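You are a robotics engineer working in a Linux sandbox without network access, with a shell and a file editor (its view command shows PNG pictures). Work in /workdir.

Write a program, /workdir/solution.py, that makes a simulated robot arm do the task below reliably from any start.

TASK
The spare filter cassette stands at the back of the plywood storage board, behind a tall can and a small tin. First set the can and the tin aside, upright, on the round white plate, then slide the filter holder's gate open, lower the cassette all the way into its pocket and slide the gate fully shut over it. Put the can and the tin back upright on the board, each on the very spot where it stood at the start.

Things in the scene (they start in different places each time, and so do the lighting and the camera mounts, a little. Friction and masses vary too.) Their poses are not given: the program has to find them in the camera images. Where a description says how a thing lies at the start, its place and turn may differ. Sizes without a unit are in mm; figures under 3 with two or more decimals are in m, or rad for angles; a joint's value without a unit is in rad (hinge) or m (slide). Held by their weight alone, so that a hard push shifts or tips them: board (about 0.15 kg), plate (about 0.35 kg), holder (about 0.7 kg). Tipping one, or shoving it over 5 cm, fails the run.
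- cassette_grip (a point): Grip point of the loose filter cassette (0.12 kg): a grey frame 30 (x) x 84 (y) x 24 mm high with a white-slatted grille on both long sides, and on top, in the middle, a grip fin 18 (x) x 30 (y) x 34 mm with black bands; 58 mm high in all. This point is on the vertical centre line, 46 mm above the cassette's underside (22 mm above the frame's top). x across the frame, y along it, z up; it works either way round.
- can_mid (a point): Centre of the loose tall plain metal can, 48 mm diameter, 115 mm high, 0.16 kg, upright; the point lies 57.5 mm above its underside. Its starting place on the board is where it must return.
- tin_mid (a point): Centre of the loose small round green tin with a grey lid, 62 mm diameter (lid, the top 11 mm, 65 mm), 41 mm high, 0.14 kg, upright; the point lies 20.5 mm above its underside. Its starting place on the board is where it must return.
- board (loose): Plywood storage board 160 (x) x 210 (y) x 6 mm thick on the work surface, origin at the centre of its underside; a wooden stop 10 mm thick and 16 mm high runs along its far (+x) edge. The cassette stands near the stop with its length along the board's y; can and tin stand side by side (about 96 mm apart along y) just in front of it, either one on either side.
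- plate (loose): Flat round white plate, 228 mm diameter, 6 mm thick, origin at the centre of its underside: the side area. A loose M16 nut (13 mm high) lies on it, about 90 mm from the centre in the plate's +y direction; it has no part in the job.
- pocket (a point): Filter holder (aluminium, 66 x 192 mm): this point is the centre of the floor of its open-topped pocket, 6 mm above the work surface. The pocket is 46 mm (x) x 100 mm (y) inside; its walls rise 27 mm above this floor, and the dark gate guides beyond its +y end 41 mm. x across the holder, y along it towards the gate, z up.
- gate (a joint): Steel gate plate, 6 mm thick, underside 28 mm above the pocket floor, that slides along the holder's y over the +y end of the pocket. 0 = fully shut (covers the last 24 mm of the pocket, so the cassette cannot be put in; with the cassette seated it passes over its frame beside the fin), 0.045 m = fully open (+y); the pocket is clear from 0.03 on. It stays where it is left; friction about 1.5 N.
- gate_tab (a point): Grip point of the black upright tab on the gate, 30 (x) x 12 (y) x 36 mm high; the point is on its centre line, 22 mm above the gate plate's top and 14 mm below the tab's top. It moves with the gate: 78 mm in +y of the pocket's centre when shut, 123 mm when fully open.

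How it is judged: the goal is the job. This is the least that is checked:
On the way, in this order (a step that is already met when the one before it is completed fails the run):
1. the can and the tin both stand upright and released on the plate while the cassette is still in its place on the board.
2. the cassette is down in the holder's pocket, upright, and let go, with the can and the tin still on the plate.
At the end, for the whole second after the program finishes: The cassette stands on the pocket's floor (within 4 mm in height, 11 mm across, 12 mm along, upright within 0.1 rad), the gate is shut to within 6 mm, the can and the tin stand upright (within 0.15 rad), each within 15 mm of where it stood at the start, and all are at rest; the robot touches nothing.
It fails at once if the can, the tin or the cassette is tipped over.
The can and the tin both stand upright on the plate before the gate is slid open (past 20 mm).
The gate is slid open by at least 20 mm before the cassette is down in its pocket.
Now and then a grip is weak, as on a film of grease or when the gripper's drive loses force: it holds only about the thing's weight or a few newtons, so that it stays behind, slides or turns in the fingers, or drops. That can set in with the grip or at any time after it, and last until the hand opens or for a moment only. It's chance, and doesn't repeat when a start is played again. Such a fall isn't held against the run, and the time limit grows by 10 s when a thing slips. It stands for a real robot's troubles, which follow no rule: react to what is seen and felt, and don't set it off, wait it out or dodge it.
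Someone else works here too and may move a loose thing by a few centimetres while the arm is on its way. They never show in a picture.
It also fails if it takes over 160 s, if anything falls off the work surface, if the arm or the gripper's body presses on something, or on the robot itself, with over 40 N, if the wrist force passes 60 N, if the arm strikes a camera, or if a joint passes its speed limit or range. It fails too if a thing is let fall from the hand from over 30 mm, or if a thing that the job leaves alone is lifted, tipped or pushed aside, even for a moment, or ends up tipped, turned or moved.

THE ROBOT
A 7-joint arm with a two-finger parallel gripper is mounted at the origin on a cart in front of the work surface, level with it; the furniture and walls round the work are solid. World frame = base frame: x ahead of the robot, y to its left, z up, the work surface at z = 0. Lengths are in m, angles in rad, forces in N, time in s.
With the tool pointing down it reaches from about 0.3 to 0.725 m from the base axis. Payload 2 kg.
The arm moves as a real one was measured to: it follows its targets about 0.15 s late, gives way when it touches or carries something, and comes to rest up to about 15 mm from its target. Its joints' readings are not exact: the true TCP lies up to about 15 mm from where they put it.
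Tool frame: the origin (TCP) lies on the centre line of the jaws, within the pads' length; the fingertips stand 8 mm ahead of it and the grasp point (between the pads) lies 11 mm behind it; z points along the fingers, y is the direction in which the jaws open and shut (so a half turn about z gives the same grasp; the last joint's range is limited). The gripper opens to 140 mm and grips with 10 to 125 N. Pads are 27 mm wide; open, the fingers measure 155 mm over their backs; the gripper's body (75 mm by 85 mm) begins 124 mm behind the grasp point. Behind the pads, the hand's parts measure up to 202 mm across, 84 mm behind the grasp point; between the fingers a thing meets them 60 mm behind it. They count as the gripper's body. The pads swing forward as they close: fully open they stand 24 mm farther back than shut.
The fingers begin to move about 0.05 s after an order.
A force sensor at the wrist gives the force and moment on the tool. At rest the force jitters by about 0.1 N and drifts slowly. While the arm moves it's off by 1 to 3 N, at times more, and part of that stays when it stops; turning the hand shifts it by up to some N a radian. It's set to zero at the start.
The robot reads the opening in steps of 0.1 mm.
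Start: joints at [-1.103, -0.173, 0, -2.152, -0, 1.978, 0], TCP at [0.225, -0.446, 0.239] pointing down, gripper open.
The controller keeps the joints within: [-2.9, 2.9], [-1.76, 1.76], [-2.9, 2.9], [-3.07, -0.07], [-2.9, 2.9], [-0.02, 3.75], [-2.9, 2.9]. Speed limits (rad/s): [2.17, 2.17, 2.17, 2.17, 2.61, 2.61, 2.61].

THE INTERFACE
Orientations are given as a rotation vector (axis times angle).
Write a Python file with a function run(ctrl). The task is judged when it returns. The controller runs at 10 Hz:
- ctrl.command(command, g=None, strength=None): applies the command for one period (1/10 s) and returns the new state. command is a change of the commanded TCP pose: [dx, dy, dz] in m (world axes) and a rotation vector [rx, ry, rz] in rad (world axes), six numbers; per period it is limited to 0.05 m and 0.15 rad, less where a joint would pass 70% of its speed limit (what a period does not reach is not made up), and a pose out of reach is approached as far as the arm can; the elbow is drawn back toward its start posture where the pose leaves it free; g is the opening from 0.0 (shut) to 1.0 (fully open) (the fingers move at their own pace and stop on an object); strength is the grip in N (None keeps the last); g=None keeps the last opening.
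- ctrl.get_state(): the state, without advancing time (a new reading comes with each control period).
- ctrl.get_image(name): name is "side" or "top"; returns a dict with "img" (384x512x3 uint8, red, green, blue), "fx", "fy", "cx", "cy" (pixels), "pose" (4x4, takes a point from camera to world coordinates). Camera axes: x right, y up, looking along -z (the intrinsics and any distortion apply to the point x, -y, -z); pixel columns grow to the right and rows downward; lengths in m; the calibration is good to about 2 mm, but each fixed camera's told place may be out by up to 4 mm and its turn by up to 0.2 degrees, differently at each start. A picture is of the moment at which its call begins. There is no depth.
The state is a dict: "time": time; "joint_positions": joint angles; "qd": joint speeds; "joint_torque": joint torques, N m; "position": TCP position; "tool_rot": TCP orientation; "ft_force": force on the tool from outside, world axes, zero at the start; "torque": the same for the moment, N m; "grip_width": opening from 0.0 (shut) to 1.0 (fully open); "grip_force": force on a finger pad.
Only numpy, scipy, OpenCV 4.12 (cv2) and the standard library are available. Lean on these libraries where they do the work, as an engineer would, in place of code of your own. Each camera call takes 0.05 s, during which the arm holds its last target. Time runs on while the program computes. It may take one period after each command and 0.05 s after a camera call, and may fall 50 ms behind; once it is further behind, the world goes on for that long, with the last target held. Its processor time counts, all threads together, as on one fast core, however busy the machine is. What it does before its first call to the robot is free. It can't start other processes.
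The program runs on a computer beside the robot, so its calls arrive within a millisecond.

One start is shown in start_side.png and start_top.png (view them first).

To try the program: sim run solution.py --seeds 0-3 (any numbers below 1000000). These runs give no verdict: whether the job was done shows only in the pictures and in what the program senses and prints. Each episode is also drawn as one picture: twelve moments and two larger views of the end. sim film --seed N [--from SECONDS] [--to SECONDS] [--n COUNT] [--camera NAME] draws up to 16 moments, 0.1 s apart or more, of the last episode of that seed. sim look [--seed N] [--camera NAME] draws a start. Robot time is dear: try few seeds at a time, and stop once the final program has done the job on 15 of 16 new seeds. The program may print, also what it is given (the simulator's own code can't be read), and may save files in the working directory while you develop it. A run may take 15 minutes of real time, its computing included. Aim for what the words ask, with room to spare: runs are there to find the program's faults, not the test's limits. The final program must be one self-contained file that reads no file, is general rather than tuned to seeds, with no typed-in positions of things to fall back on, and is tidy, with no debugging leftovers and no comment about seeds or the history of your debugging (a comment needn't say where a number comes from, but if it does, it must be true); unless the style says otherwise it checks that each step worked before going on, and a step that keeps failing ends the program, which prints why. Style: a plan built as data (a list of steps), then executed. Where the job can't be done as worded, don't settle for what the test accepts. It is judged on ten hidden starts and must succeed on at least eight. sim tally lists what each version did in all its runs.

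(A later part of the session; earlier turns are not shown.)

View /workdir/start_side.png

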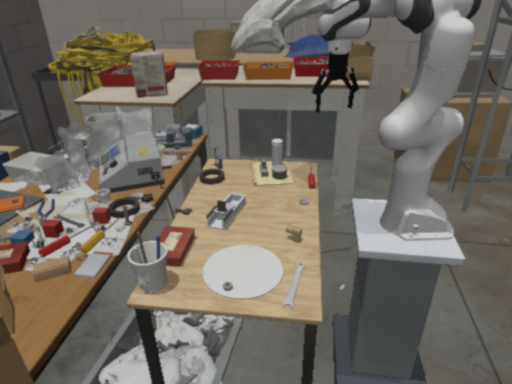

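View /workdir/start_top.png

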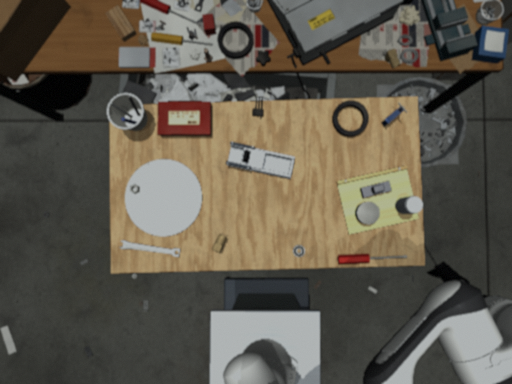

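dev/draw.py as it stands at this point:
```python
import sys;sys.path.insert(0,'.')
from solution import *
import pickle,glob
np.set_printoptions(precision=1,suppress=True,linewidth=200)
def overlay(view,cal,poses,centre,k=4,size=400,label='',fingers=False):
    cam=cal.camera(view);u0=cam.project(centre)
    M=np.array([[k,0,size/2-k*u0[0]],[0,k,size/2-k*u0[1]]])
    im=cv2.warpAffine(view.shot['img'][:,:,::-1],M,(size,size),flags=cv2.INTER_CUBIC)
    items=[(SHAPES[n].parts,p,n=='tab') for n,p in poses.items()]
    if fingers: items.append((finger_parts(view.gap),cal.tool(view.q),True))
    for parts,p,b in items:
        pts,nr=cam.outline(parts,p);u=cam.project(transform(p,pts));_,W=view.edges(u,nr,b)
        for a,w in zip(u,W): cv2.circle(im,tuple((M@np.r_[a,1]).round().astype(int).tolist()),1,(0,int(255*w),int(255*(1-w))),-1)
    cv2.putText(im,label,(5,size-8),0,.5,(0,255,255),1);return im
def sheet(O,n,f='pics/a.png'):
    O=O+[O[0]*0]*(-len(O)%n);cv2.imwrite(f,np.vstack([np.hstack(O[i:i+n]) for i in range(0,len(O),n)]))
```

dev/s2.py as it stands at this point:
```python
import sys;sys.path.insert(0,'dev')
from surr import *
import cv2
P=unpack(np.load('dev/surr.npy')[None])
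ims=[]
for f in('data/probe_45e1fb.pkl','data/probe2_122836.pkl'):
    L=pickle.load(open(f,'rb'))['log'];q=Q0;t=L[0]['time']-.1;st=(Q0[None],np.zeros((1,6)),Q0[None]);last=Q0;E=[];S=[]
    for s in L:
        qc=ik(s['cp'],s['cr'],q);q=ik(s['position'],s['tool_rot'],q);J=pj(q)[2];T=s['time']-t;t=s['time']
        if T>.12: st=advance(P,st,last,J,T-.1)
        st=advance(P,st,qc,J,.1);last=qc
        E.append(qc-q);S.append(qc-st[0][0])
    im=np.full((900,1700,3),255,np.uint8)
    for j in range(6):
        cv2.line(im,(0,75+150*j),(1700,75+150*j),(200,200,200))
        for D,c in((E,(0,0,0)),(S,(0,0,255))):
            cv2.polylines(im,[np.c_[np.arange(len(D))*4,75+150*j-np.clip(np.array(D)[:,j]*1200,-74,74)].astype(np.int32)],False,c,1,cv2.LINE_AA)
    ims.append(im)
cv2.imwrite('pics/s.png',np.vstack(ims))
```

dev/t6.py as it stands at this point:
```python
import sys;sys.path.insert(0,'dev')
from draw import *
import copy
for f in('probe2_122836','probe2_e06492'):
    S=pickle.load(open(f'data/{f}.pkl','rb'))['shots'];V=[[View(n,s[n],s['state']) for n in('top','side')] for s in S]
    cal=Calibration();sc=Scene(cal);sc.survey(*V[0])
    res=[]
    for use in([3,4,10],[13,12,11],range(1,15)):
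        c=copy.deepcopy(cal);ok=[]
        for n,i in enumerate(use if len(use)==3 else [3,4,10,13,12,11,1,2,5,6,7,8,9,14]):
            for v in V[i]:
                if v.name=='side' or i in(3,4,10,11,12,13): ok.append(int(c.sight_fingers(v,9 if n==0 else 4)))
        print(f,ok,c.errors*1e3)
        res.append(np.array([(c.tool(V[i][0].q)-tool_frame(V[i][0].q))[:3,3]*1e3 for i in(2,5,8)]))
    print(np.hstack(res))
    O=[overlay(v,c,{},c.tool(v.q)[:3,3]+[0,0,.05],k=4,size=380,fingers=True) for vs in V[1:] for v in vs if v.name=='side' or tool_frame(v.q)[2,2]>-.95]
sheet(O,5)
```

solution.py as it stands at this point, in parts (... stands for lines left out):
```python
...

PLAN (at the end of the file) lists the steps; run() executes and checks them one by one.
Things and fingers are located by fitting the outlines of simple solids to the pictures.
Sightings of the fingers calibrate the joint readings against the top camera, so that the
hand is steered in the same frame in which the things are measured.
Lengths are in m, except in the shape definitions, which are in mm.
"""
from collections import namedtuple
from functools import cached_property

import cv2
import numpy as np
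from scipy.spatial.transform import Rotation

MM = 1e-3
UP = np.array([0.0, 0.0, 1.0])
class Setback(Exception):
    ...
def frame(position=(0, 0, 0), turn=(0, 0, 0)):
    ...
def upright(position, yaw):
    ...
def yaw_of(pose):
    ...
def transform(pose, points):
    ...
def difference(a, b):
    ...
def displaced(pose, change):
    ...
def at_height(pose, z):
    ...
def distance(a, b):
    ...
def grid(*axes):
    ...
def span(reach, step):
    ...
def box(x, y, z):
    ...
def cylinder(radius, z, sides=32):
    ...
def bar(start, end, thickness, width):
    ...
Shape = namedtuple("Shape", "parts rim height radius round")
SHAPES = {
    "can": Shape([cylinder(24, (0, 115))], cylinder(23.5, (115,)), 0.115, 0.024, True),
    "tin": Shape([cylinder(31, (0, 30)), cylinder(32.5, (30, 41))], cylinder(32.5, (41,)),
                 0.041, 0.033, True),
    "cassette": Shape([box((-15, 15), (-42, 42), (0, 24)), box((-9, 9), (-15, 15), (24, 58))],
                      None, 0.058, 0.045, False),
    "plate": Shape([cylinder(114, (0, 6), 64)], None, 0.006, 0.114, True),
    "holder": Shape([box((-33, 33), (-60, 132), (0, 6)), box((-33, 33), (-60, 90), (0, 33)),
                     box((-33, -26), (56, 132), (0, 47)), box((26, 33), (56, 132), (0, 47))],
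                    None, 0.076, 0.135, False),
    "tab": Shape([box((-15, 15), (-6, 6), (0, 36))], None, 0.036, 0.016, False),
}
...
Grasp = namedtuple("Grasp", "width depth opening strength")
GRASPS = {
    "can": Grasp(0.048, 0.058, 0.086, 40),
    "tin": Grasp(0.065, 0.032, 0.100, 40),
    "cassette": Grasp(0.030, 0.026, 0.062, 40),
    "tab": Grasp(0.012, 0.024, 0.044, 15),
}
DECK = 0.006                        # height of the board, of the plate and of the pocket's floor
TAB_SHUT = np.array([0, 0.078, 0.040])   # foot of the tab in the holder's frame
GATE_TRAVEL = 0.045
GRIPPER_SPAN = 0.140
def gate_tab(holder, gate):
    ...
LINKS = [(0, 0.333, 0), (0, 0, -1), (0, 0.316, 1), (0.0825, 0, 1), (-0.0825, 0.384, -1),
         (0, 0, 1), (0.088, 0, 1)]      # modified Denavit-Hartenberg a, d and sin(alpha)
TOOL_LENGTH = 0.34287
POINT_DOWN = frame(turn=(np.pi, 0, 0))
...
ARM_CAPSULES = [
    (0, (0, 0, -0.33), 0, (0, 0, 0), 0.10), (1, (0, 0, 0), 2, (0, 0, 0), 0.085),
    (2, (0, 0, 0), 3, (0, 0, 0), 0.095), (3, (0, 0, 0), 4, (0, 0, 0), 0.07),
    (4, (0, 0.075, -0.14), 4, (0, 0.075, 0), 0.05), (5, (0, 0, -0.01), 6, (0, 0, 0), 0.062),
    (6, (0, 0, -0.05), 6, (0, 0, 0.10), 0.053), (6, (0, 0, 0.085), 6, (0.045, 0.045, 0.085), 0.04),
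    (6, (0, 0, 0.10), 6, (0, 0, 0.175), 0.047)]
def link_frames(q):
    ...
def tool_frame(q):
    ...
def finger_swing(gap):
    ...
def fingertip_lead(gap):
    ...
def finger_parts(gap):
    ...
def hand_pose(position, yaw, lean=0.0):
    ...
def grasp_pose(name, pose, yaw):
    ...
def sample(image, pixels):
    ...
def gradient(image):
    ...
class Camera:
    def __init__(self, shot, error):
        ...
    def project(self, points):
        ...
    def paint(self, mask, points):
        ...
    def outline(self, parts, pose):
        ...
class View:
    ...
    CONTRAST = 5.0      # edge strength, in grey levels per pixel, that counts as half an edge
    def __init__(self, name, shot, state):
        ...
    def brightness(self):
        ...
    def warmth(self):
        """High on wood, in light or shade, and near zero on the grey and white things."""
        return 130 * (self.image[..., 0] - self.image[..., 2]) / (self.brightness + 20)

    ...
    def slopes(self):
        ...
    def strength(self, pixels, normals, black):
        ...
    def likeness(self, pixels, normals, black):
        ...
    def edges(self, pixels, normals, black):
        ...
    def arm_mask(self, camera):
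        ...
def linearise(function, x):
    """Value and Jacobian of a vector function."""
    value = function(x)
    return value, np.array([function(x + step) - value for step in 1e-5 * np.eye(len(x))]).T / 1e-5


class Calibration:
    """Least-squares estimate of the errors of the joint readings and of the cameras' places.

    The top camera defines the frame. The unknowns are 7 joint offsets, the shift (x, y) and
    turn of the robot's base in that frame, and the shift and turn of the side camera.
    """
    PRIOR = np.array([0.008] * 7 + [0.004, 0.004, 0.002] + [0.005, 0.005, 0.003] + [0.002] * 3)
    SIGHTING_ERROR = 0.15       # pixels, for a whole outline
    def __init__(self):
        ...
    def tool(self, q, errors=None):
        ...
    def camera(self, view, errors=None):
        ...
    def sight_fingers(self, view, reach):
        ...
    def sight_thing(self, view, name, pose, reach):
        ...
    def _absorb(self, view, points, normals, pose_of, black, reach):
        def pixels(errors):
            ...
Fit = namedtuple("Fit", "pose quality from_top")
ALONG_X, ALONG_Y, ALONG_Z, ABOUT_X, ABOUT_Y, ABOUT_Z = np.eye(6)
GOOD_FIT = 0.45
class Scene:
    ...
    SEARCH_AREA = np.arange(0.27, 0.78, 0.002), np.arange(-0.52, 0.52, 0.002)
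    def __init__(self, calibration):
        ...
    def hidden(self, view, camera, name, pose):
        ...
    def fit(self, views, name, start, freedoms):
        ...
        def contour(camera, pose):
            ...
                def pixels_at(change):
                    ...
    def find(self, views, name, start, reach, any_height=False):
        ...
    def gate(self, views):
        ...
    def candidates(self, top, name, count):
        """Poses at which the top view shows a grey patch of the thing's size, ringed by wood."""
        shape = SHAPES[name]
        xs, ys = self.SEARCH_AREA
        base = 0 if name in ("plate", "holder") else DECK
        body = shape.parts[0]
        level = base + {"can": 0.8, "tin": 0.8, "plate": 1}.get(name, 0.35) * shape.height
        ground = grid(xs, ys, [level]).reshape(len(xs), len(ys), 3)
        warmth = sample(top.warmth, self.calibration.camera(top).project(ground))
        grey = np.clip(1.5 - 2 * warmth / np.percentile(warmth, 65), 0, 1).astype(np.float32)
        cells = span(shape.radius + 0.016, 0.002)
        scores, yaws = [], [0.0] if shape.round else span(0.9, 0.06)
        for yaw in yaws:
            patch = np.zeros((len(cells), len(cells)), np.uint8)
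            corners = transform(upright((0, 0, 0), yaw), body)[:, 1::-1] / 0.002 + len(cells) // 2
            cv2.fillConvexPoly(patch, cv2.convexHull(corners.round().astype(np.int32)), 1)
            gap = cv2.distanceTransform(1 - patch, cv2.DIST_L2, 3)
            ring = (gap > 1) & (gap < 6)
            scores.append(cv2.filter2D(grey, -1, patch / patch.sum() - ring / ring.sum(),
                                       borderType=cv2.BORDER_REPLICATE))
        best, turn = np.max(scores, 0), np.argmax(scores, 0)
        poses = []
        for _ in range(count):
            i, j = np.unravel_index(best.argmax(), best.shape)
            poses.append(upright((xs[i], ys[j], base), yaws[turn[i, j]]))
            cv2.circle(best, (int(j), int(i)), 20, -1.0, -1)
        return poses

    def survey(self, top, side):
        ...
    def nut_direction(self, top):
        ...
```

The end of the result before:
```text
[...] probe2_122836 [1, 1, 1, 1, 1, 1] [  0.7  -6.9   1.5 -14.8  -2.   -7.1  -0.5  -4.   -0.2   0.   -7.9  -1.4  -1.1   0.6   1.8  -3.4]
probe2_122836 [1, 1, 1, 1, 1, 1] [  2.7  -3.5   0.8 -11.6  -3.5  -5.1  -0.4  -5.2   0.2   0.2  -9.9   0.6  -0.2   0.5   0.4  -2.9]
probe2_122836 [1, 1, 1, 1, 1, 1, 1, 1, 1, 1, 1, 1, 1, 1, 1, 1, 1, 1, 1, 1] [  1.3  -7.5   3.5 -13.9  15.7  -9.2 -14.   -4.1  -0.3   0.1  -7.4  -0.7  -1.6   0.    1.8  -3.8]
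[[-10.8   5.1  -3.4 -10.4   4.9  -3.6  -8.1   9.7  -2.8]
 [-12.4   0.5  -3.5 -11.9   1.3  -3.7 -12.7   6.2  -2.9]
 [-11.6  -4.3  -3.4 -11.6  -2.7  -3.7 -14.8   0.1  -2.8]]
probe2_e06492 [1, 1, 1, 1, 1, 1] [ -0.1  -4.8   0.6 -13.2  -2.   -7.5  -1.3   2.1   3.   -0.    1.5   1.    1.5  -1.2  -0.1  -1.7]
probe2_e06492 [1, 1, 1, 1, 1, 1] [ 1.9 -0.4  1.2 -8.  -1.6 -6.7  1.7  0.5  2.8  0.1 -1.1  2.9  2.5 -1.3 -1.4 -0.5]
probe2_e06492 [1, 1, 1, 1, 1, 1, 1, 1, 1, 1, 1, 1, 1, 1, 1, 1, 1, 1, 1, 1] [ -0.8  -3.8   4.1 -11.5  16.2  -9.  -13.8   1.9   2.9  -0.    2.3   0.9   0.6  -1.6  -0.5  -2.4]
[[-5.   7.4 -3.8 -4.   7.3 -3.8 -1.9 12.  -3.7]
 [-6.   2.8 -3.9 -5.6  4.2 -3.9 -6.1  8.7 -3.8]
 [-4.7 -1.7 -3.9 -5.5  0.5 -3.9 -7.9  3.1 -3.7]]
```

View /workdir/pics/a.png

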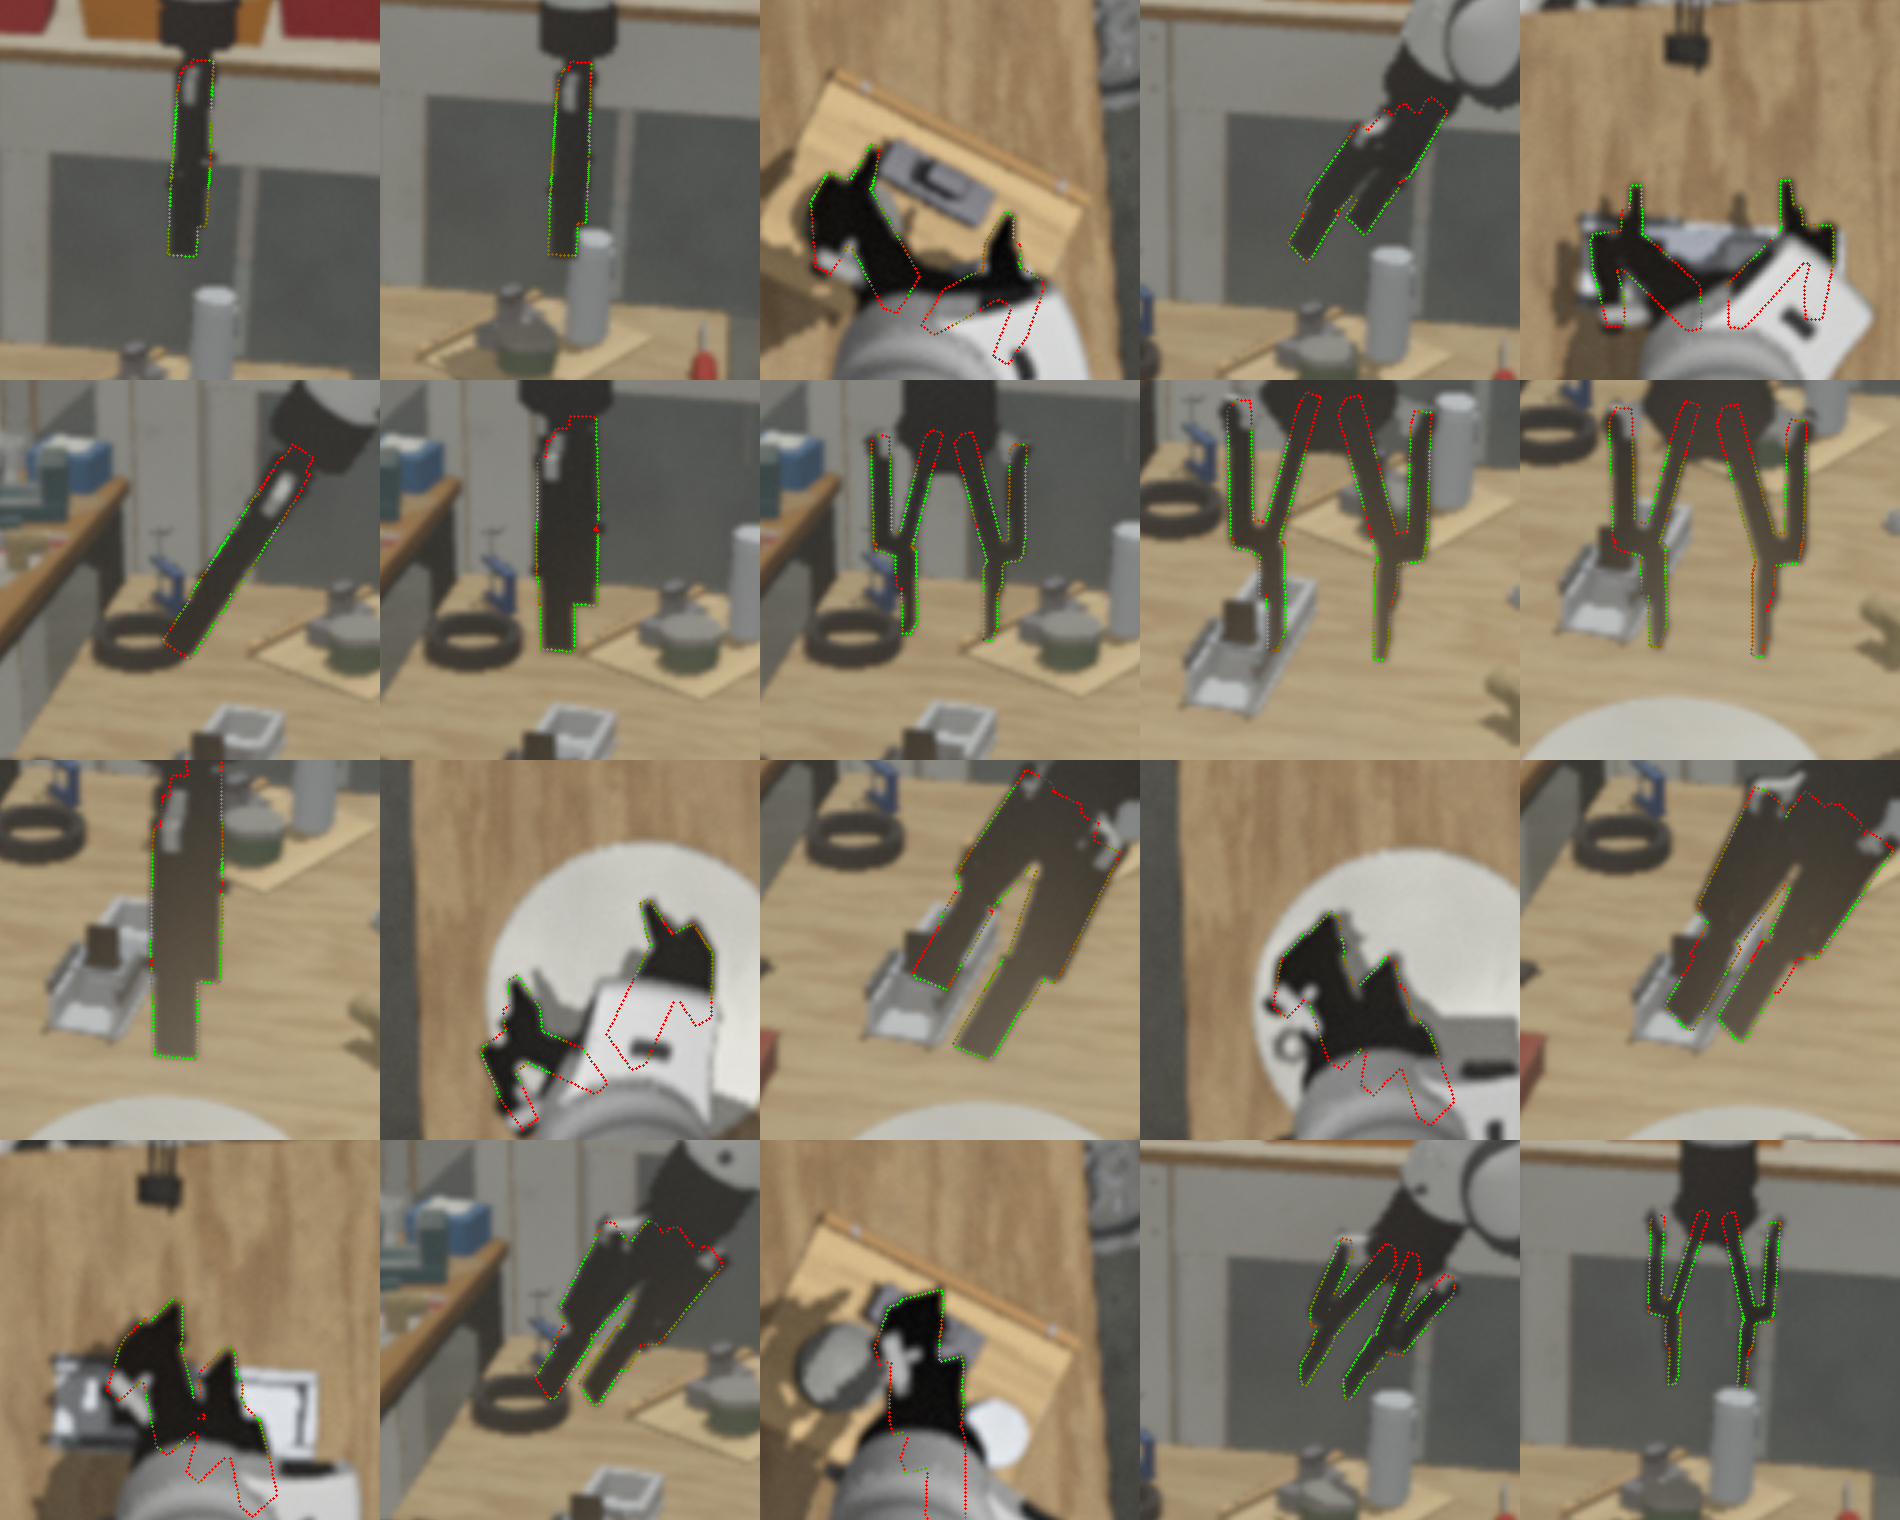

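```bash
cd /workdir; python3 - <<'E'
s=open('solution.py').read()
s=s.replace('''        """High on wood, in light or shade, and near zero on the grey and white things."""
        return 130 * (self.image[..., 0] - self.image[..., 2]) / (self.brightness + 20)''','''        """High on wood, and near zero on the grey and white things."""
        return self.image[..., 0] - self.image[..., 2]''')
s=s.replace("warmth = sample(top.warmth, self.calibration.camera(top).project(ground))","warmth = sample(top.warmth / (top.brightness + 20),\n                        self.calibration.camera(top).project(ground))")
open('solution.py','w').write(s)
E
cat > dev/t6.py <<'E'
import sys;sys.path.insert(0,'dev')
from draw import *
import copy
O=[]
for f,sets in(('probe_45e1fb',[[7,9,16],[7,10,12],[7,9,16,12,2,19,18,8,10,13,14,15,17,3,4,5,6,1,11,20]]),('probe2_122836',[[14,5,9],[14,5,9,7,2,6],[3,4,10,13,12,11,1,2,5,6,7,8,9,14]]),('probe2_e06492',[[14,5,9],[14,5,9,7,2,6],[3,4,10,13,12,11,1,2,5,6,7,8,9,14]])):
    S=pickle.load(open(f'data/{f}.pkl','rb'))['shots'];V=[[View(n,s[n],s['state']) for n in('top','side')] for s in S]
    cal=Calibration();sc=Scene(cal);sc.survey(*V[0])
    res=[]
    if '45e' in f: Qs=[V[i][0].q for i in(2,9,12)]
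    for use in sets:
        c=copy.deepcopy(cal);ok=[]
        for n,i in enumerate(use):
            for v in V[i][::-1]: ok.append(int(c.sight_fingers(v,8 if n==0 else 4)))
        print(f,''.join(map(str,ok)),c.errors*1e3)
        res.append(np.array([(c.tool(q)-tool_frame(q))[:3,3]*1e3 for q in Qs]))
    print(np.hstack(res))
    if '45e' in f:
      for i in(3,4,7,8,9,10,11,12,13,16,17,18,19,2,15):
        v=V[i][0];im=overlay(v,c,{},c.tool(v.q)[:3,3]+[0,0,.05],k=3,size=380,fingers=True,label=str(i))
        cam=c.camera(v);u0=cam.project(c.tool(v.q)[:3,3]+[0,0,.05]);M=np.array([[3,0,190-3*u0[0]],[0,3,190-3*u0[1]]])
        cv2.drawContours(im,cv2.findContours(cv2.warpAffine(v.arm_mask(cam),M,(380,380)),0,1)[0],-1,(255,0,0));O.append(im)
sheet(O,5)
E
python3 dev/t6.py
```

View /workdir/pics/a.png

```text
probe_45e1fb 111011 [ 4.9  3.3  4.3 -3.4  1.4 -5.4 -5.3 -4.9  4.4  0.3 -2.   4.2  0.   1.1  1.   0.8]
probe_45e1fb 111011 [ 4.7  2.3  4.6 -5.8 -1.3 -6.3 -7.6 -3.8  3.3  0.3 -2.7  4.6  0.6  1.3  0.5  0.9]
probe_45e1fb 1110111110101010101010101010111010101010 [  5.5   4.1   3.1  -3.4   4.2  -7.4 -15.   -4.1   3.5   0.3  -2.7   3.8  -0.8   0.8   0.    0.9]
[[ -5.7  11.5  -3.4  -6.   10.8  -3.9  -5.6  11.2  -4. ]
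 [ -9.2  10.   -3.8  -9.4   8.3  -4.4  -9.3   9.4  -4.4]
 [-11.2   6.4  -3.8 -10.8   4.   -4.5 -11.4   5.4  -4.3]]
probe2_122836 101011 [ 4.3 -2.1  4.5 -8.   1.9 -9.8 -4.5 -5.4 -0.3  0.3 -8.3  0.7 -0.3  0.2  1.6 -3.4]
probe2_122836 101011101010 [  4.6  -2.4   4.4  -8.1   2.3 -10.9  -5.5  -5.3  -0.1   0.3  -7.8   0.2  -0.8  -0.    2.1  -3.4]
probe2_122836 1111111111111010101010101110 [  1.1  -7.9   3.5 -14.3  16.6  -8.7 -14.8  -4.2  -0.    0.1  -7.2  -0.8  -1.8  -0.1   1.7  -3.9]
[[ -8.6   8.2  -2.8  -8.7   8.6  -2.8  -8.6   9.4  -2.2]
 [-12.5   5.1  -3.3 -12.7   5.4  -3.3 -12.9   6.   -2.8]
 [-13.9  -0.2  -3.6 -14.2  -0.1  -3.6 -14.6  -0.1  -3.4]]
probe2_e06492 101011 [ 4.2  3.1  4.3 -4.8  3.3 -7.5 -3.6  0.6  0.5  0.3  0.9  1.9  2.4 -1.3 -0.1 -1.2]
probe2_e06492 101011101010 [ 4.1  3.1  3.8 -4.8  4.  -8.8 -4.1  0.6  0.9  0.3  1.5  1.4  1.8 -1.6  0.3 -1.3]
probe2_e06492 1111111111111010101010101110 [  0.2  -4.    3.6 -11.9  14.9  -8.  -13.3   1.9   2.5   0.    2.4   0.2   0.4  -1.7  -0.4  -2.3]
[[-1.5  8.3 -4.  -1.9  8.9 -4.1 -2.5 11.2 -3.2]
 [-5.1  6.  -4.5 -5.5  6.3 -4.6 -6.2  7.8 -3.8]
 [-6.9  1.7 -4.5 -7.2  1.8 -4.6 -7.5  2.4 -4.2]]
```

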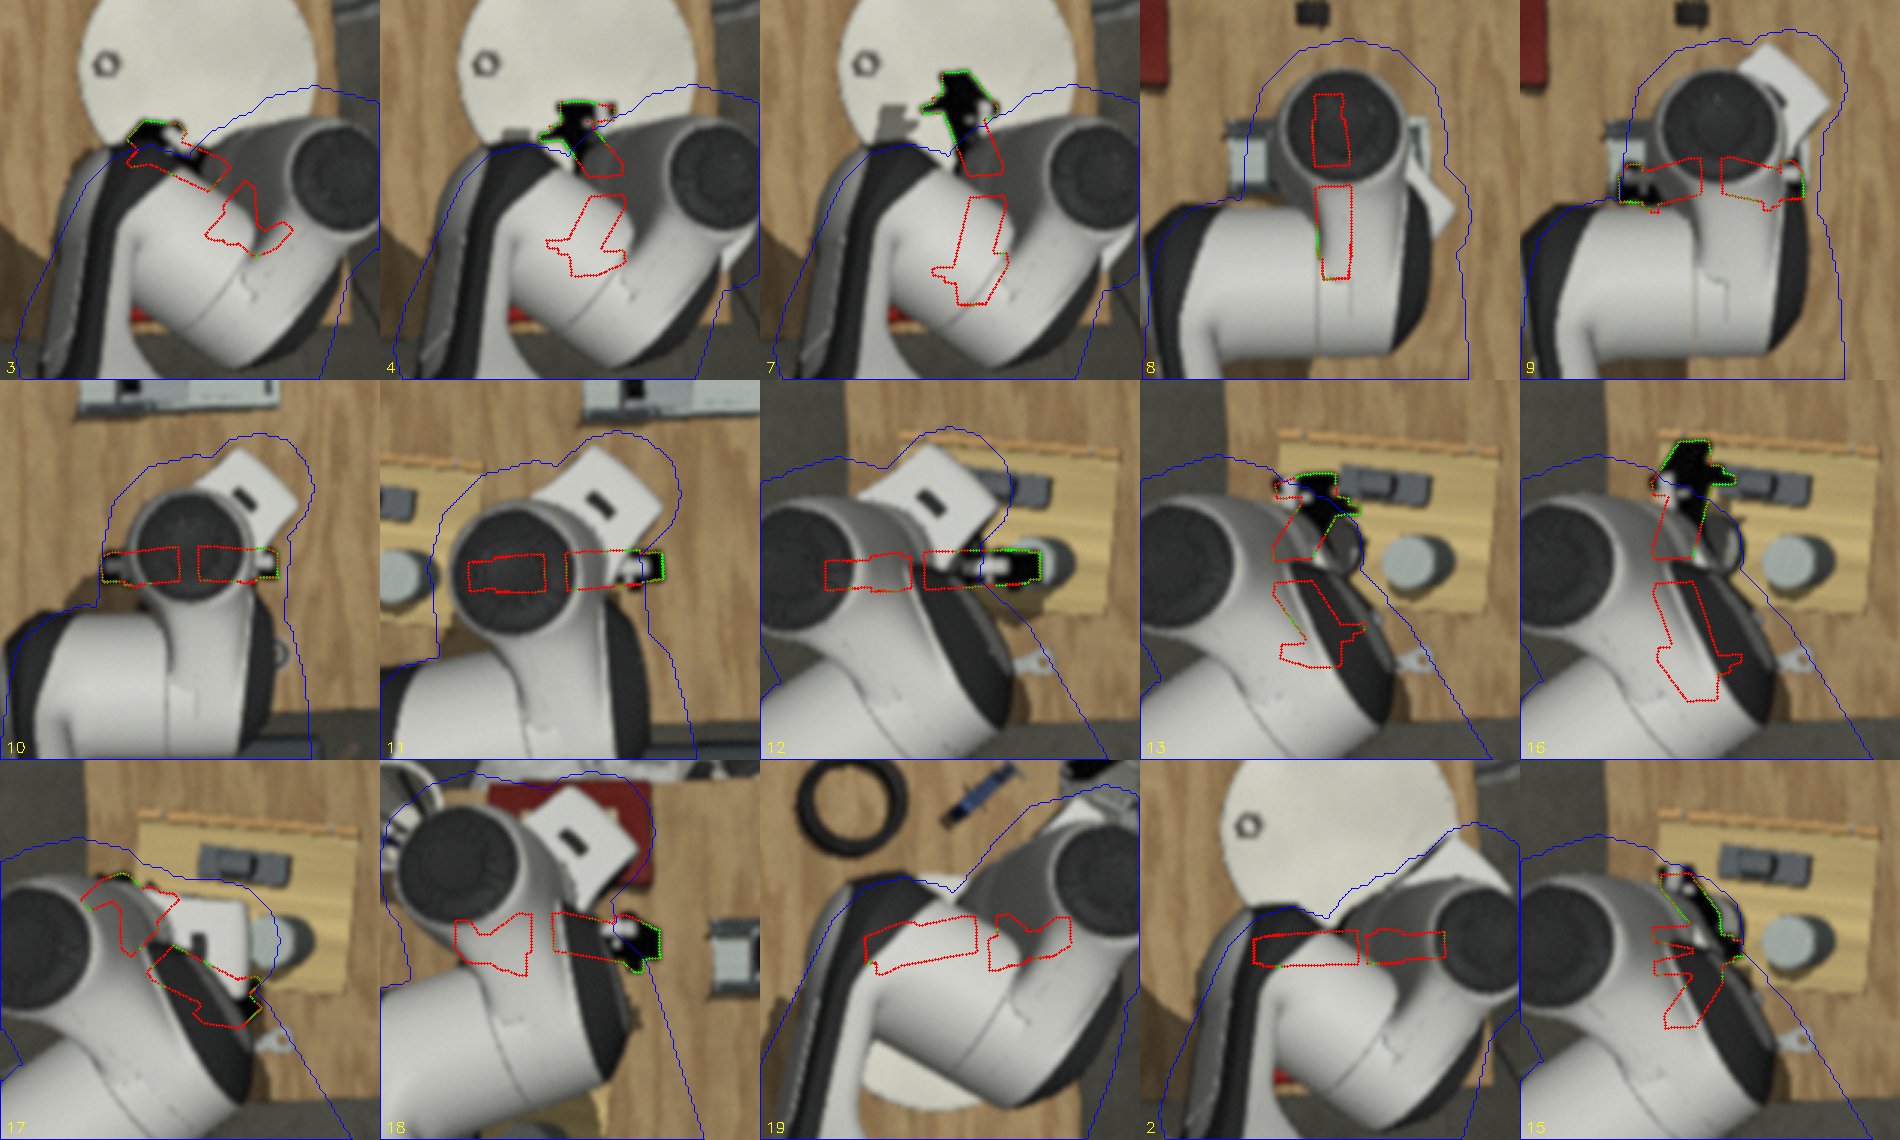

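```bash
cd /workdir; sed -i 's/PRIOR = np.array(\[0.008\] \* 7/PRIOR = np.array([0.01] * 7/; s/^from collections import namedtuple/from collections import deque, namedtuple/' solution.py; cat >> solution.py <<'E'


# ---------------------------------------------------------------- arm

class Arm:
    """Moves the tool in the calibrated frame, with PI feedback against the joints' friction."""
    PERIOD = 0.1
    TURN_SPEED = 0.8
    PROPORTIONAL = 0.7
    INTEGRAL = np.array([0.18] * 3 + [0.10] * 3)
    INTEGRAL_LIMIT = np.array([0.015] * 3 + [0.04] * 3)
    COLLISION = 14.0

    def __init__(self, ctrl, calibration):
        self.ctrl, self.calibration = ctrl, calibration
        self.state = ctrl.get_state()
        self.commanded = tool_frame(self.state["joint_positions"])
        self.integral = np.zeros(6)
        self.references = deque([self.pose] * 3, maxlen=3)
        self.least_gap = None       # while a thing is held: the gap below which it is gone

    @property
    def pose(self):
        return self.calibration.tool(self.state["joint_positions"])

    @property
    def reference(self):
        return self.references[-1]

    @property
    def gap(self):
        return self.state["grip_width"] * GRIPPER_SPAN

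    @property
    def force(self):
        return np.array(self.state["ft_force"])

    @property
    def lost_grip(self):
        return self.least_gap is not None and self.gap < self.least_gap

    def tick(self, reference, gap=None, strength=None):
        pose = self.pose
        oldest, older, _ = self.references
        slow = np.linalg.norm(difference(reference, oldest) * (1, 1, 1, 0.3, 0.3, 0.3)) < 0.03
        error = slow * (0.7 * difference(oldest, pose) + 0.3 * difference(older, pose))
        self.integral = np.clip(self.integral * (1 if slow else 0.7) + self.INTEGRAL * error,
                                -self.INTEGRAL_LIMIT, self.INTEGRAL_LIMIT)
        misreading = difference(tool_frame(self.state["joint_positions"]), pose)
        target = displaced(reference, misreading + self.integral + self.PROPORTIONAL * error)
        self.state = self.ctrl.command(difference(target, self.commanded), strength=strength,
                                       g=None if gap is None else gap / GRIPPER_SPAN)
        self.commanded = target
        self.references.append(reference)

    def wait(self, periods):
        for _ in range(periods):
            self.tick(self.reference)

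    def stay(self):
        """Give up the rest of the motion and hold the present pose."""
        self.references.extend([self.pose] * 3)

    def move(self, goal, speed, gap=None, limit=COLLISION):
        """Straight, smooth move at this mean speed; stops at a knock or if the load is lost."""
        start, rest_force = self.reference, self.force
        change = difference(goal, start)
        duration = max(np.linalg.norm(change[:3]) / speed, np.linalg.norm(change[3:]) / self.TURN_SPEED,
                       2.2 * np.sqrt(np.linalg.norm(change[:3])), self.PERIOD)
        for t in np.linspace(0, 1, int(np.ceil(duration / self.PERIOD)) + 1)[1:]:
            self.tick(displaced(start, change * t * t * (3 - 2 * t)), gap)
            if self.lost_grip:
                self.stay()
                raise Setback("it slipped from the fingers")
            if np.linalg.norm(self.force - rest_force) > limit:
                self.stay()
                raise Setback("the hand met an obstacle")

    def settle(self, tolerance):
        """Wait until the tool has come to rest at its reference, or as near as it gets."""
        for _ in range(10):
            before = self.pose
            self.wait(1)
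            if (np.linalg.norm(difference(self.reference, self.pose)[:3]) < tolerance
                    and np.linalg.norm(difference(before, self.pose)[:3]) < 0.001):
                break

    def feel(self, direction, length, speed, resistance):
        """Creep along a direction until the force against it reaches resistance (then True)."""
        start, rest_force = self.reference, self.force
        steps = int(np.ceil(length / speed / self.PERIOD))
        for step in range(1, steps + 4):
            self.tick(frame(direction * length * min(step / steps, 1)) @ start)
            if self.lost_grip:
                self.stay()
                raise Setback("it slipped from the fingers")
            if (rest_force - self.force) @ direction > resistance:
                self.stay()
                return True
        return False

    def close(self, grasp):
        """Close gently on a thing. True if it has the expected width."""
        for gap in np.r_[grasp.width + np.array([0.016, 0.009, 0.004, 0.0, -0.005]), 0, 0, 0]:
            self.tick(self.reference, max(gap, 0), grasp.strength)
        gripped = abs(self.gap - grasp.width) < 0.006
        self.least_gap = grasp.width - 0.008 if gripped else None
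        return gripped

    def open(self, gap):
        self.least_gap = None
        for _ in range(10):
            self.tick(self.reference, gap)
            if self.gap > gap - 0.004:
                break


# ---------------------------------------------------------------- skills

def distance_to_route(point, a, b):
    """Horizontal distance of a point from the straight route between a and b."""
    along, offset = (b - a)[:2], (point - a)[:2]
    return np.linalg.norm(offset - along * np.clip(offset @ along / (along @ along + 1e-9), 0, 1))


class Job:
    """The skills and checks that the plan's steps are made of."""
    FAST, CARRY, NEAR = 0.30, 0.22, 0.07     # mean speeds
    CLUTTER = 0.040                         # height allowed for the odds and ends on the table
    HEADROOM = 0.030
    SEARCH = 0.057                          # how far a thing may have been moved unseen

    def __init__(self, ctrl):
        self.ctrl = ctrl
        self.calibration = Calibration()
        self.arm = Arm(ctrl, self.calibration)
        self.scene = Scene(self.calibration)
        self.views = []
        self.homes = {}         # where the things stood at the start
        self.plate_spots = {}   # places for the can and the tin, relative to the plate
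        self.held = None        # name of the thing in the hand
        self.grip = None        # its pose in the tool frame
        self.astray = set()     # things that must be sought before they are relied on
        self.gate_at_stop = False

    # ----- seeing

    def picture(self, camera):
        return View(camera, self.ctrl.get_image(camera), self.arm.state)

    def look(self, finger_reach=3):
        """Take both pictures; with an empty hand, also refine the calibration from them."""
        self.views = [self.picture("top"), self.picture("side")]
        if self.held or not finger_reach:
            return []
        seen = [self.calibration.sight_fingers(view, finger_reach) for view in self.views[::-1]]
        self.arm.stay()
        return seen

    def in_place(self, name):
        """Whether the last pictures show the thing where it is believed to be.

        A good view from the top updates the belief. The side view alone judges depth less
        well, so it only confirms.
        """
        believed = self.scene.poses[name]
        fit = self.scene.find(self.views, name, believed, self.SEARCH)
        if fit.quality < GOOD_FIT:
            return False
        if fit.from_top:
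            self.scene.poses[name] = fit.pose
        shift = difference(fit.pose, believed)
        return (abs(shift[0]) < 0.004 and abs(shift[1]) < (0.004 if fit.from_top else 0.008)
                and abs(shift[5]) < 0.12)

    def step_aside(self, pose):
        """Take the arm out of both cameras' view of a place, and look."""
        here, there = self.arm.reference[:3, 3], pose[1, 3]
        if abs(here[1] - there) < 0.3:
            sides = [y for y in (there - 0.32, there + 0.32) if abs(y) < 0.42]
            aside = hand_pose((0.45, min(sides, key=lambda y: abs(y - here[1])), 0), 0.0)
            self.travel(aside, least_height=0.2 * (aside[1, 3] > there and not self.held))
            self.arm.settle(0.01)
        self.look()

    def seek(self, name):
        """Measure afresh a thing that is not where it was believed to be."""
        believed = self.scene.poses[name]
        self.step_aside(believed)
        dropped = name in self.astray
        fit = self.scene.find(self.views, name, believed, self.SEARCH * (1.6 if dropped else 1), dropped)
        if fit.quality < GOOD_FIT or not fit.from_top:
            raise Setback(f"the {name} is not to be seen standing upright")
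        self.scene.poses[name] = fit.pose
        self.astray.discard(name)

    def measure_grip(self):
        """See from the side how the held thing sits in the fingers."""
        tool, side = self.arm.pose, self.views[1:]
        across, down, jaw = (np.r_[tool[:3, axis], 0, 0, 0] for axis in (0, 2, 1))
        expected = tool @ self.grip
        near = self.scene.fit(side, self.held, expected, [(across, 0.004, 0.002), (down, 0.002, 0.002)])
        slack = GRASPS[self.held].depth / 2
        far = self.scene.fit(side, self.held, displaced(tool @ self.firm_grip, down * slack),
                             [(across, 0.021, 0.003), (down, slack + 0.003, 0.003),
                              (np.roll(jaw, 3), 0.3, 0.1)])
        best = far if far.quality > near.quality + 0.1 else near
        if best.quality > GOOD_FIT:
            self.grip = np.linalg.inv(tool) @ best.pose

    # ----- moving about

    def travel(self, goal, gap=None, least_height=0.0):
        """Rise clear of all that stands along the way, and go to a point above the goal."""
        start = self.arm.reference
        tops = [self.CLUTTER] + [
            pose[2, 3] + SHAPES[name].height for name, pose in self.scene.poses.items()
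            if name != self.held
            and distance_to_route(pose[:3, 3], start[:3, 3], goal[:3, 3]) < SHAPES[name].radius + 0.07]
        below = self.grip[2, 3] if self.held else fingertip_lead(0)
        height = max(max(tops) + self.HEADROOM + below, goal[2, 3], least_height)
        speed = self.CARRY if self.held else self.FAST
        if distance(start, goal) < 0.01:
            height = start[2, 3]
        if height > start[2, 3] + 0.003:
            self.arm.move(at_height(start, height), speed)
        self.arm.move(at_height(goal, max(height, start[2, 3])), speed, gap)

    def free_yaw(self, name, pose):
        """Yaw for gripping a thing at this pose that keeps the fingers clear of its neighbours."""
        if not SHAPES[name].round:
            return yaw_of(pose)
        grasp = GRASPS[name]
        tips = pose[2, 3] + SHAPES[name].height - grasp.depth
        others = [transform(other_pose, part)[:, :2] for other, other_pose in self.scene.poses.items()
                  if other != name for part in SHAPES[other].parts
                  if other_pose[2, 3] + part[:, 2].max() > tips - 0.005]
        hulls = [cv2.convexHull(points.astype(np.float32)) for points in others]
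        fingers = grid((-0.014, 0, 0.014), np.array([-1, 1]) * (grasp.opening / 2 + 0.011), (0,))

        def merit(yaw):
            room = [-cv2.pointPolygonTest(hull, tuple(point[:2]), True) for hull in hulls
                    for point in transform(upright(pose[:3, 3], yaw), fingers)]
            return min(room + [0.018]) - 0.004 * abs(yaw)

        return max(span(1.5, 0.15), key=merit)

    def hover(self, name, pose_of, anchor):
        """Bring the open hand just above a thing, making sure its anchor has not been moved."""
        for _ in range(3):
            pose = pose_of()
            goal = grasp_pose(name, pose, self.free_yaw(name, pose))
            above = frame((GRASPS[name].depth + 0.022) * UP) @ goal
            self.travel(above, GRASPS[name].opening)
            self.arm.move(above, self.FAST, GRASPS[name].opening)
            self.arm.settle(0.003)
            self.look()
            if self.in_place(anchor):
                return yaw_of(goal)
            print(f"The {anchor} is not where it was; looking again.")
            self.seek(anchor)
        raise Setback(f"the {anchor} cannot be pinned down")

    def take_hold(self, name, pose, yaw):
        goal = grasp_pose(name, pose, yaw)
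        self.arm.move(goal, self.NEAR, limit=6.0)
        self.arm.settle(0.0015)
        if not self.arm.close(GRASPS[name]):
            raise Setback(f"the fingers closed to {self.arm.gap / MM:.0f} mm, not on the {name}")

    def let_go(self, name):
        """Open the hand, lift it off the thing and look."""
        self.held = None
        self.arm.open(GRASPS[name].opening)
        self.arm.move(frame((GRASPS[name].depth + 0.025) * UP) @ self.arm.reference, self.CARRY)
        self.arm.settle(0.01)
        self.look()

    # ----- fetching and placing

    def pick_up(self, name):
        if name in self.astray:
            self.seek(name)
        else:
            self.in_place(name)
        yaw = self.hover(name, lambda: self.scene.poses[name], name)
        self.astray.add(name)
        self.take_hold(name, self.scene.poses[name], yaw)
        inside = np.linalg.inv(self.arm.pose) @ self.scene.poses[name]
        self.grip = self.firm_grip = frame(inside[:3, 3] * (1, 0, 1)) @ POINT_DOWN
        self.held = name
        self.arm.move(frame(0.025 * UP) @ self.arm.reference, self.NEAR)

    def destination(self, name, place):
        """Pose at which a thing is to stand."""
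        if place == "holder":
            return frame(DECK * UP) @ self.scene.poses["holder"]
        if place == "plate":
            position = self.scene.poses["plate"][:3, 3] + self.plate_spots[name]
        else:
            position = self.homes[name][:3, 3]
        return upright(position, self.free_yaw(name, frame(position)))

    def set_down(self, name, place):
        def tool_goal(rise=0.0):
            return frame(rise * UP) @ self.destination(name, place) @ np.linalg.inv(self.grip)

        for _ in range(3):
            self.travel(tool_goal())
            self.arm.settle(0.005)
            self.look()
            if place == "board" or self.in_place(place):
                break
            print(f"The {place} is not where it was; looking again.")
            self.seek(place)
        else:
            raise Setback(f"the {place} cannot be pinned down")
        self.measure_grip()

        approach = 0.036 if place == "holder" else 0.012
        self.arm.move(tool_goal(approach), self.NEAR, limit=6.0)
        self.arm.settle(0.0015)
        self.arm.feel(-UP, approach + 0.007, 0.022, 3.0)
        reached = self.arm.pose @ self.grip
        if place == "holder" and reached[2, 3] > DECK + 0.012:
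            raise Setback("the cassette did not go down into the pocket")
        self.scene.poses[name] = upright((*reached[:2, 3], DECK), yaw_of(reached))
        self.astray.discard(name)
        self.let_go(name)

    def recover(self):
        """After a setback, get the hand free and above the things, and look."""
        if self.held and self.arm.lost_grip:
            fallen = self.arm.pose @ self.grip
            self.scene.poses[self.held] = upright((*fallen[:2, 3], DECK), yaw_of(fallen))
            self.held = None
        if not self.held:
            self.arm.open(max(self.arm.gap + 0.025, 0.044))
        here = self.arm.reference
        self.arm.move(at_height(here, max(here[2, 3] + 0.03, 0.15)), self.CARRY, limit=np.inf)
        self.arm.settle(0.01)
        self.look()

    # ----- steps

    def survey(self):
        self.look(finger_reach=0)
        self.scene.survey(*self.views)
        self.homes = dict(self.scene.poses)
        bearing = self.scene.nut_direction(self.views[0])
        to_nut = np.array([np.cos(bearing), np.sin(bearing), 0])
        layouts = [{"can": side * 0.058 * np.cross(to_nut, UP) - 0.012 * to_nut + DECK * UP,
                    "tin": side * -0.048 * np.cross(to_nut, UP) - 0.012 * to_nut + DECK * UP}
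                   for side in (1, -1)]
        plate, tin = self.homes["plate"][:3, 3], self.homes["tin"][:3, 3]
        self.plate_spots = max(layouts, key=lambda spots: distance_to_route(
            plate + spots["can"], tin, plate + spots["tin"]))

    def show_hand(self, position):
        """Hold the open hand where both cameras see a finger, to calibrate it."""
        self.arm.move(hand_pose(position, -np.pi / 2), self.FAST, GRIPPER_SPAN)
        self.arm.settle(0.01)
        if not all(self.look(finger_reach=9)):
            raise Setback("the fingers are not seen by both cameras")

    def put(self, name, place):
        if self.held != name:
            self.pick_up(name)
        self.set_down(name, place)

    def slide_gate(self, target):
        self.in_place("holder")
        gate = self.scene.gate(self.views)
        gate = GATE_TRAVEL - target if gate is None else gate
        yaw = self.hover("tab", lambda: gate_tab(self.scene.poses["holder"], gate), "holder")
        holder = self.scene.poses["holder"]
        self.take_hold("tab", gate_tab(holder, gate), yaw)
        direction = holder[:3, 1] * (1 if target else -1)
        self.gate_at_stop = self.arm.feel(direction, abs(target - gate) + 0.004, 0.025, 4.0)
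        self.let_go("tab")

    # ----- checks

    def check_standing(self, name, place):
        if name in self.astray or not self.in_place(name):
            self.seek(name)
        pose = self.scene.poses[name]
        if place == "plate":
            good = distance(pose, self.scene.poses["plate"]) < 0.080
        else:
            good = distance(pose, self.homes[name]) < 0.007
        if not good:
            raise Setback(f"the {name} is not on its spot on the {place}")

    def check_seated(self, name, place):
        pass

    def check_gate(self, target):
        gate = self.scene.gate(self.views)
        print("gate", gate, self.gate_at_stop)

    def check_all(self):
        self.step_aside(self.homes["can"])
        for name in ("can", "tin"):
            self.check_standing(name, "board")
        print("gate", self.scene.gate(self.views[:1]), self.scene.gate(self.views[1:]))


# ---------------------------------------------------------------- plan

Step = namedtuple("Step", "title action check args")
PLAN = [
    Step("find the things", Job.survey, None, ()),
    Step("calibrate the hand on the right", Job.show_hand, None, ((0.47, -0.29, 0.17),)),
    Step("calibrate the hand on the left", Job.show_hand, None, ((0.47, 0.27, 0.17),)),
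    Step("set the can on the plate", Job.put, Job.check_standing, ("can", "plate")),
    Step("set the tin on the plate", Job.put, Job.check_standing, ("tin", "plate")),
    Step("slide the gate open", Job.slide_gate, Job.check_gate, (GATE_TRAVEL,)),
    Step("lower the cassette into the pocket", Job.put, Job.check_seated, ("cassette", "holder")),
    Step("slide the gate shut", Job.slide_gate, Job.check_gate, (0.0,)),
    Step("put the tin back", Job.put, Job.check_standing, ("tin", "board")),
    Step("put the can back", Job.put, Job.check_standing, ("can", "board")),
    Step("check", Job.check_all, None, ()),
]
ATTEMPTS = 4


def execute(job, step):
    """Do one step until its check passes. False if it keeps failing."""
    for attempt in range(ATTEMPTS):
        try:
            if attempt:
                job.recover()
            step.action(job, *step.args)
            if step.check:
                step.check(job, *step.args)
            print(f"{job.arm.state['time']:5.1f} s  done: {step.title}")
            return True
        except Setback as setback:
            reason = str(setback)
            print(f"{job.arm.state['time']:5.1f} s  setback ({step.title}): {reason}")
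    print(f"Stopping: could not {step.title} in {ATTEMPTS} attempts; last, {reason}.")
    return False


def run(ctrl):
    job = Job(ctrl)
    if all(execute(job, step) for step in PLAN):
        print("The job is done.")
E
cat > dev/rec.py <<'E'
import sys,pickle,hashlib,traceback
sys.path.insert(0,'/workdir')
import numpy as np, solution as S
class Rec:
    def __init__(s,c): s.c=c;s.log=[];s.shots=[];s.fits=[];s.ev=[]
    def get_state(s): return s.c.get_state()
    def command(s,u,g=None,strength=None):
        st=s.c.command(u,g=g,strength=strength);s.log.append(dict(st,u=np.array(u),g=g,ref=s.job.arm.reference.copy(),held=s.job.held,true=s.job.calibration.tool(st['joint_positions'])));return st
    def get_image(s,n):
        im=s.c.get_image(n);im=dict(im,idx=len(s.shots));s.shots.append((n,im,s.job.arm.state));return im
def run(ctrl):
    r=Rec(ctrl);J=S.Job
    init=J.__init__
    def i2(self,c): r.job=self;init(self,c)
    J.__init__=i2
    fit=S.Scene.fit
    def f2(self,views,name,start,fr):
        o=fit(self,views,name,start,fr)
        r.fits.append(dict(t=r.job.arm.state['time'],views=[v.shot['idx'] for v in views],name=name,start=start,fr=fr,fit=tuple(o),err=self.calibration.errors.copy(),poses=dict(self.poses),who=[sys._getframe(k).f_code.co_name for k in(1,2,3)]));return o
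    S.Scene.fit=f2
    try: S.run(r)
    except Exception: traceback.print_exc(file=sys.stdout)
    J.__init__=init;S.Scene.fit=fit
    name=hashlib.md5(np.asarray(r.shots[0][1]["pose"]).tobytes()).hexdigest()[:6];print('rec',name)
    pickle.dump(dict(log=r.log,shots=r.shots,fits=r.fits,homes=r.job.homes),open(f'data/run_{name}.pkl','wb'))
E
cat > dev/show.py <<'E'
import sys;sys.path.insert(0,'dev')
from draw import *
d=pickle.load(open(f'data/run_{sys.argv[1]}.pkl','rb'));O=[]
t0,t1=(map(float,sys.argv[2:4]) if len(sys.argv)>2 else (1,999))
for f in d['fits']:
    if not t0<=f['t']<=t1: continue
    pose,q,top=f['fit'][:3];df=difference(pose,f['start'])
    print('%5.1f %-8s q%.2f top%d'%(f['t'],f['name'],q,top),df[:3]*1e3,(df[3:]*100),pose[:3,3]*1e3,'/'.join(f['who']))
    cal=Calibration();cal.errors=f['err']
    for i in f['views']:
        n,im,st=d['shots'][i]
        if n=='top' and not top and len(f['views'])>1: continue
        O.append(overlay(View(n,im,st),cal,{f['name']:pose},pose[:3,3]+[0,0,.04],k=2 if f['name']=='plate' else 3,size=220,label='%.1f %s %.2f'%(f['t'],f['name'],q),fingers=n=='side'))
sheet(O[:81],9)
E
time sim run dev/rec.py --seeds 1
```

```text
seed 1: ran (17.9 s, 1.7 s of it while the program computed)
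  peaks (forces smoothed over 0.04 s; joint_speed as a share of its limit): {'wrist_N': 2.78, 'joint_speed': 0.44}
  printed:
      0.0 s  done: find the things
      3.8 s  done: calibrate the hand on the right
      6.5 s  setback (calibrate the hand on the left): the fingers are not seen by both cameras
     10.3 s  setback (calibrate the hand on the left): the fingers are not seen by both cameras
     13.4 s  setback (calibrate the hand on the left): the fingers are not seen by both cameras
     16.5 s  setback (calibrate the hand on the left): the fingers are not seen by both cameras
    Stopping: could not calibrate the hand on the left in 4 attempts; last, the fingers are not seen by both cameras.
    rec 45e1fb
seed 1 drawn, picture: /workdir/pics/film_20_1.png
1 run

real	1m4.161s
user	0m0.060s
sys	0m0.019s
```

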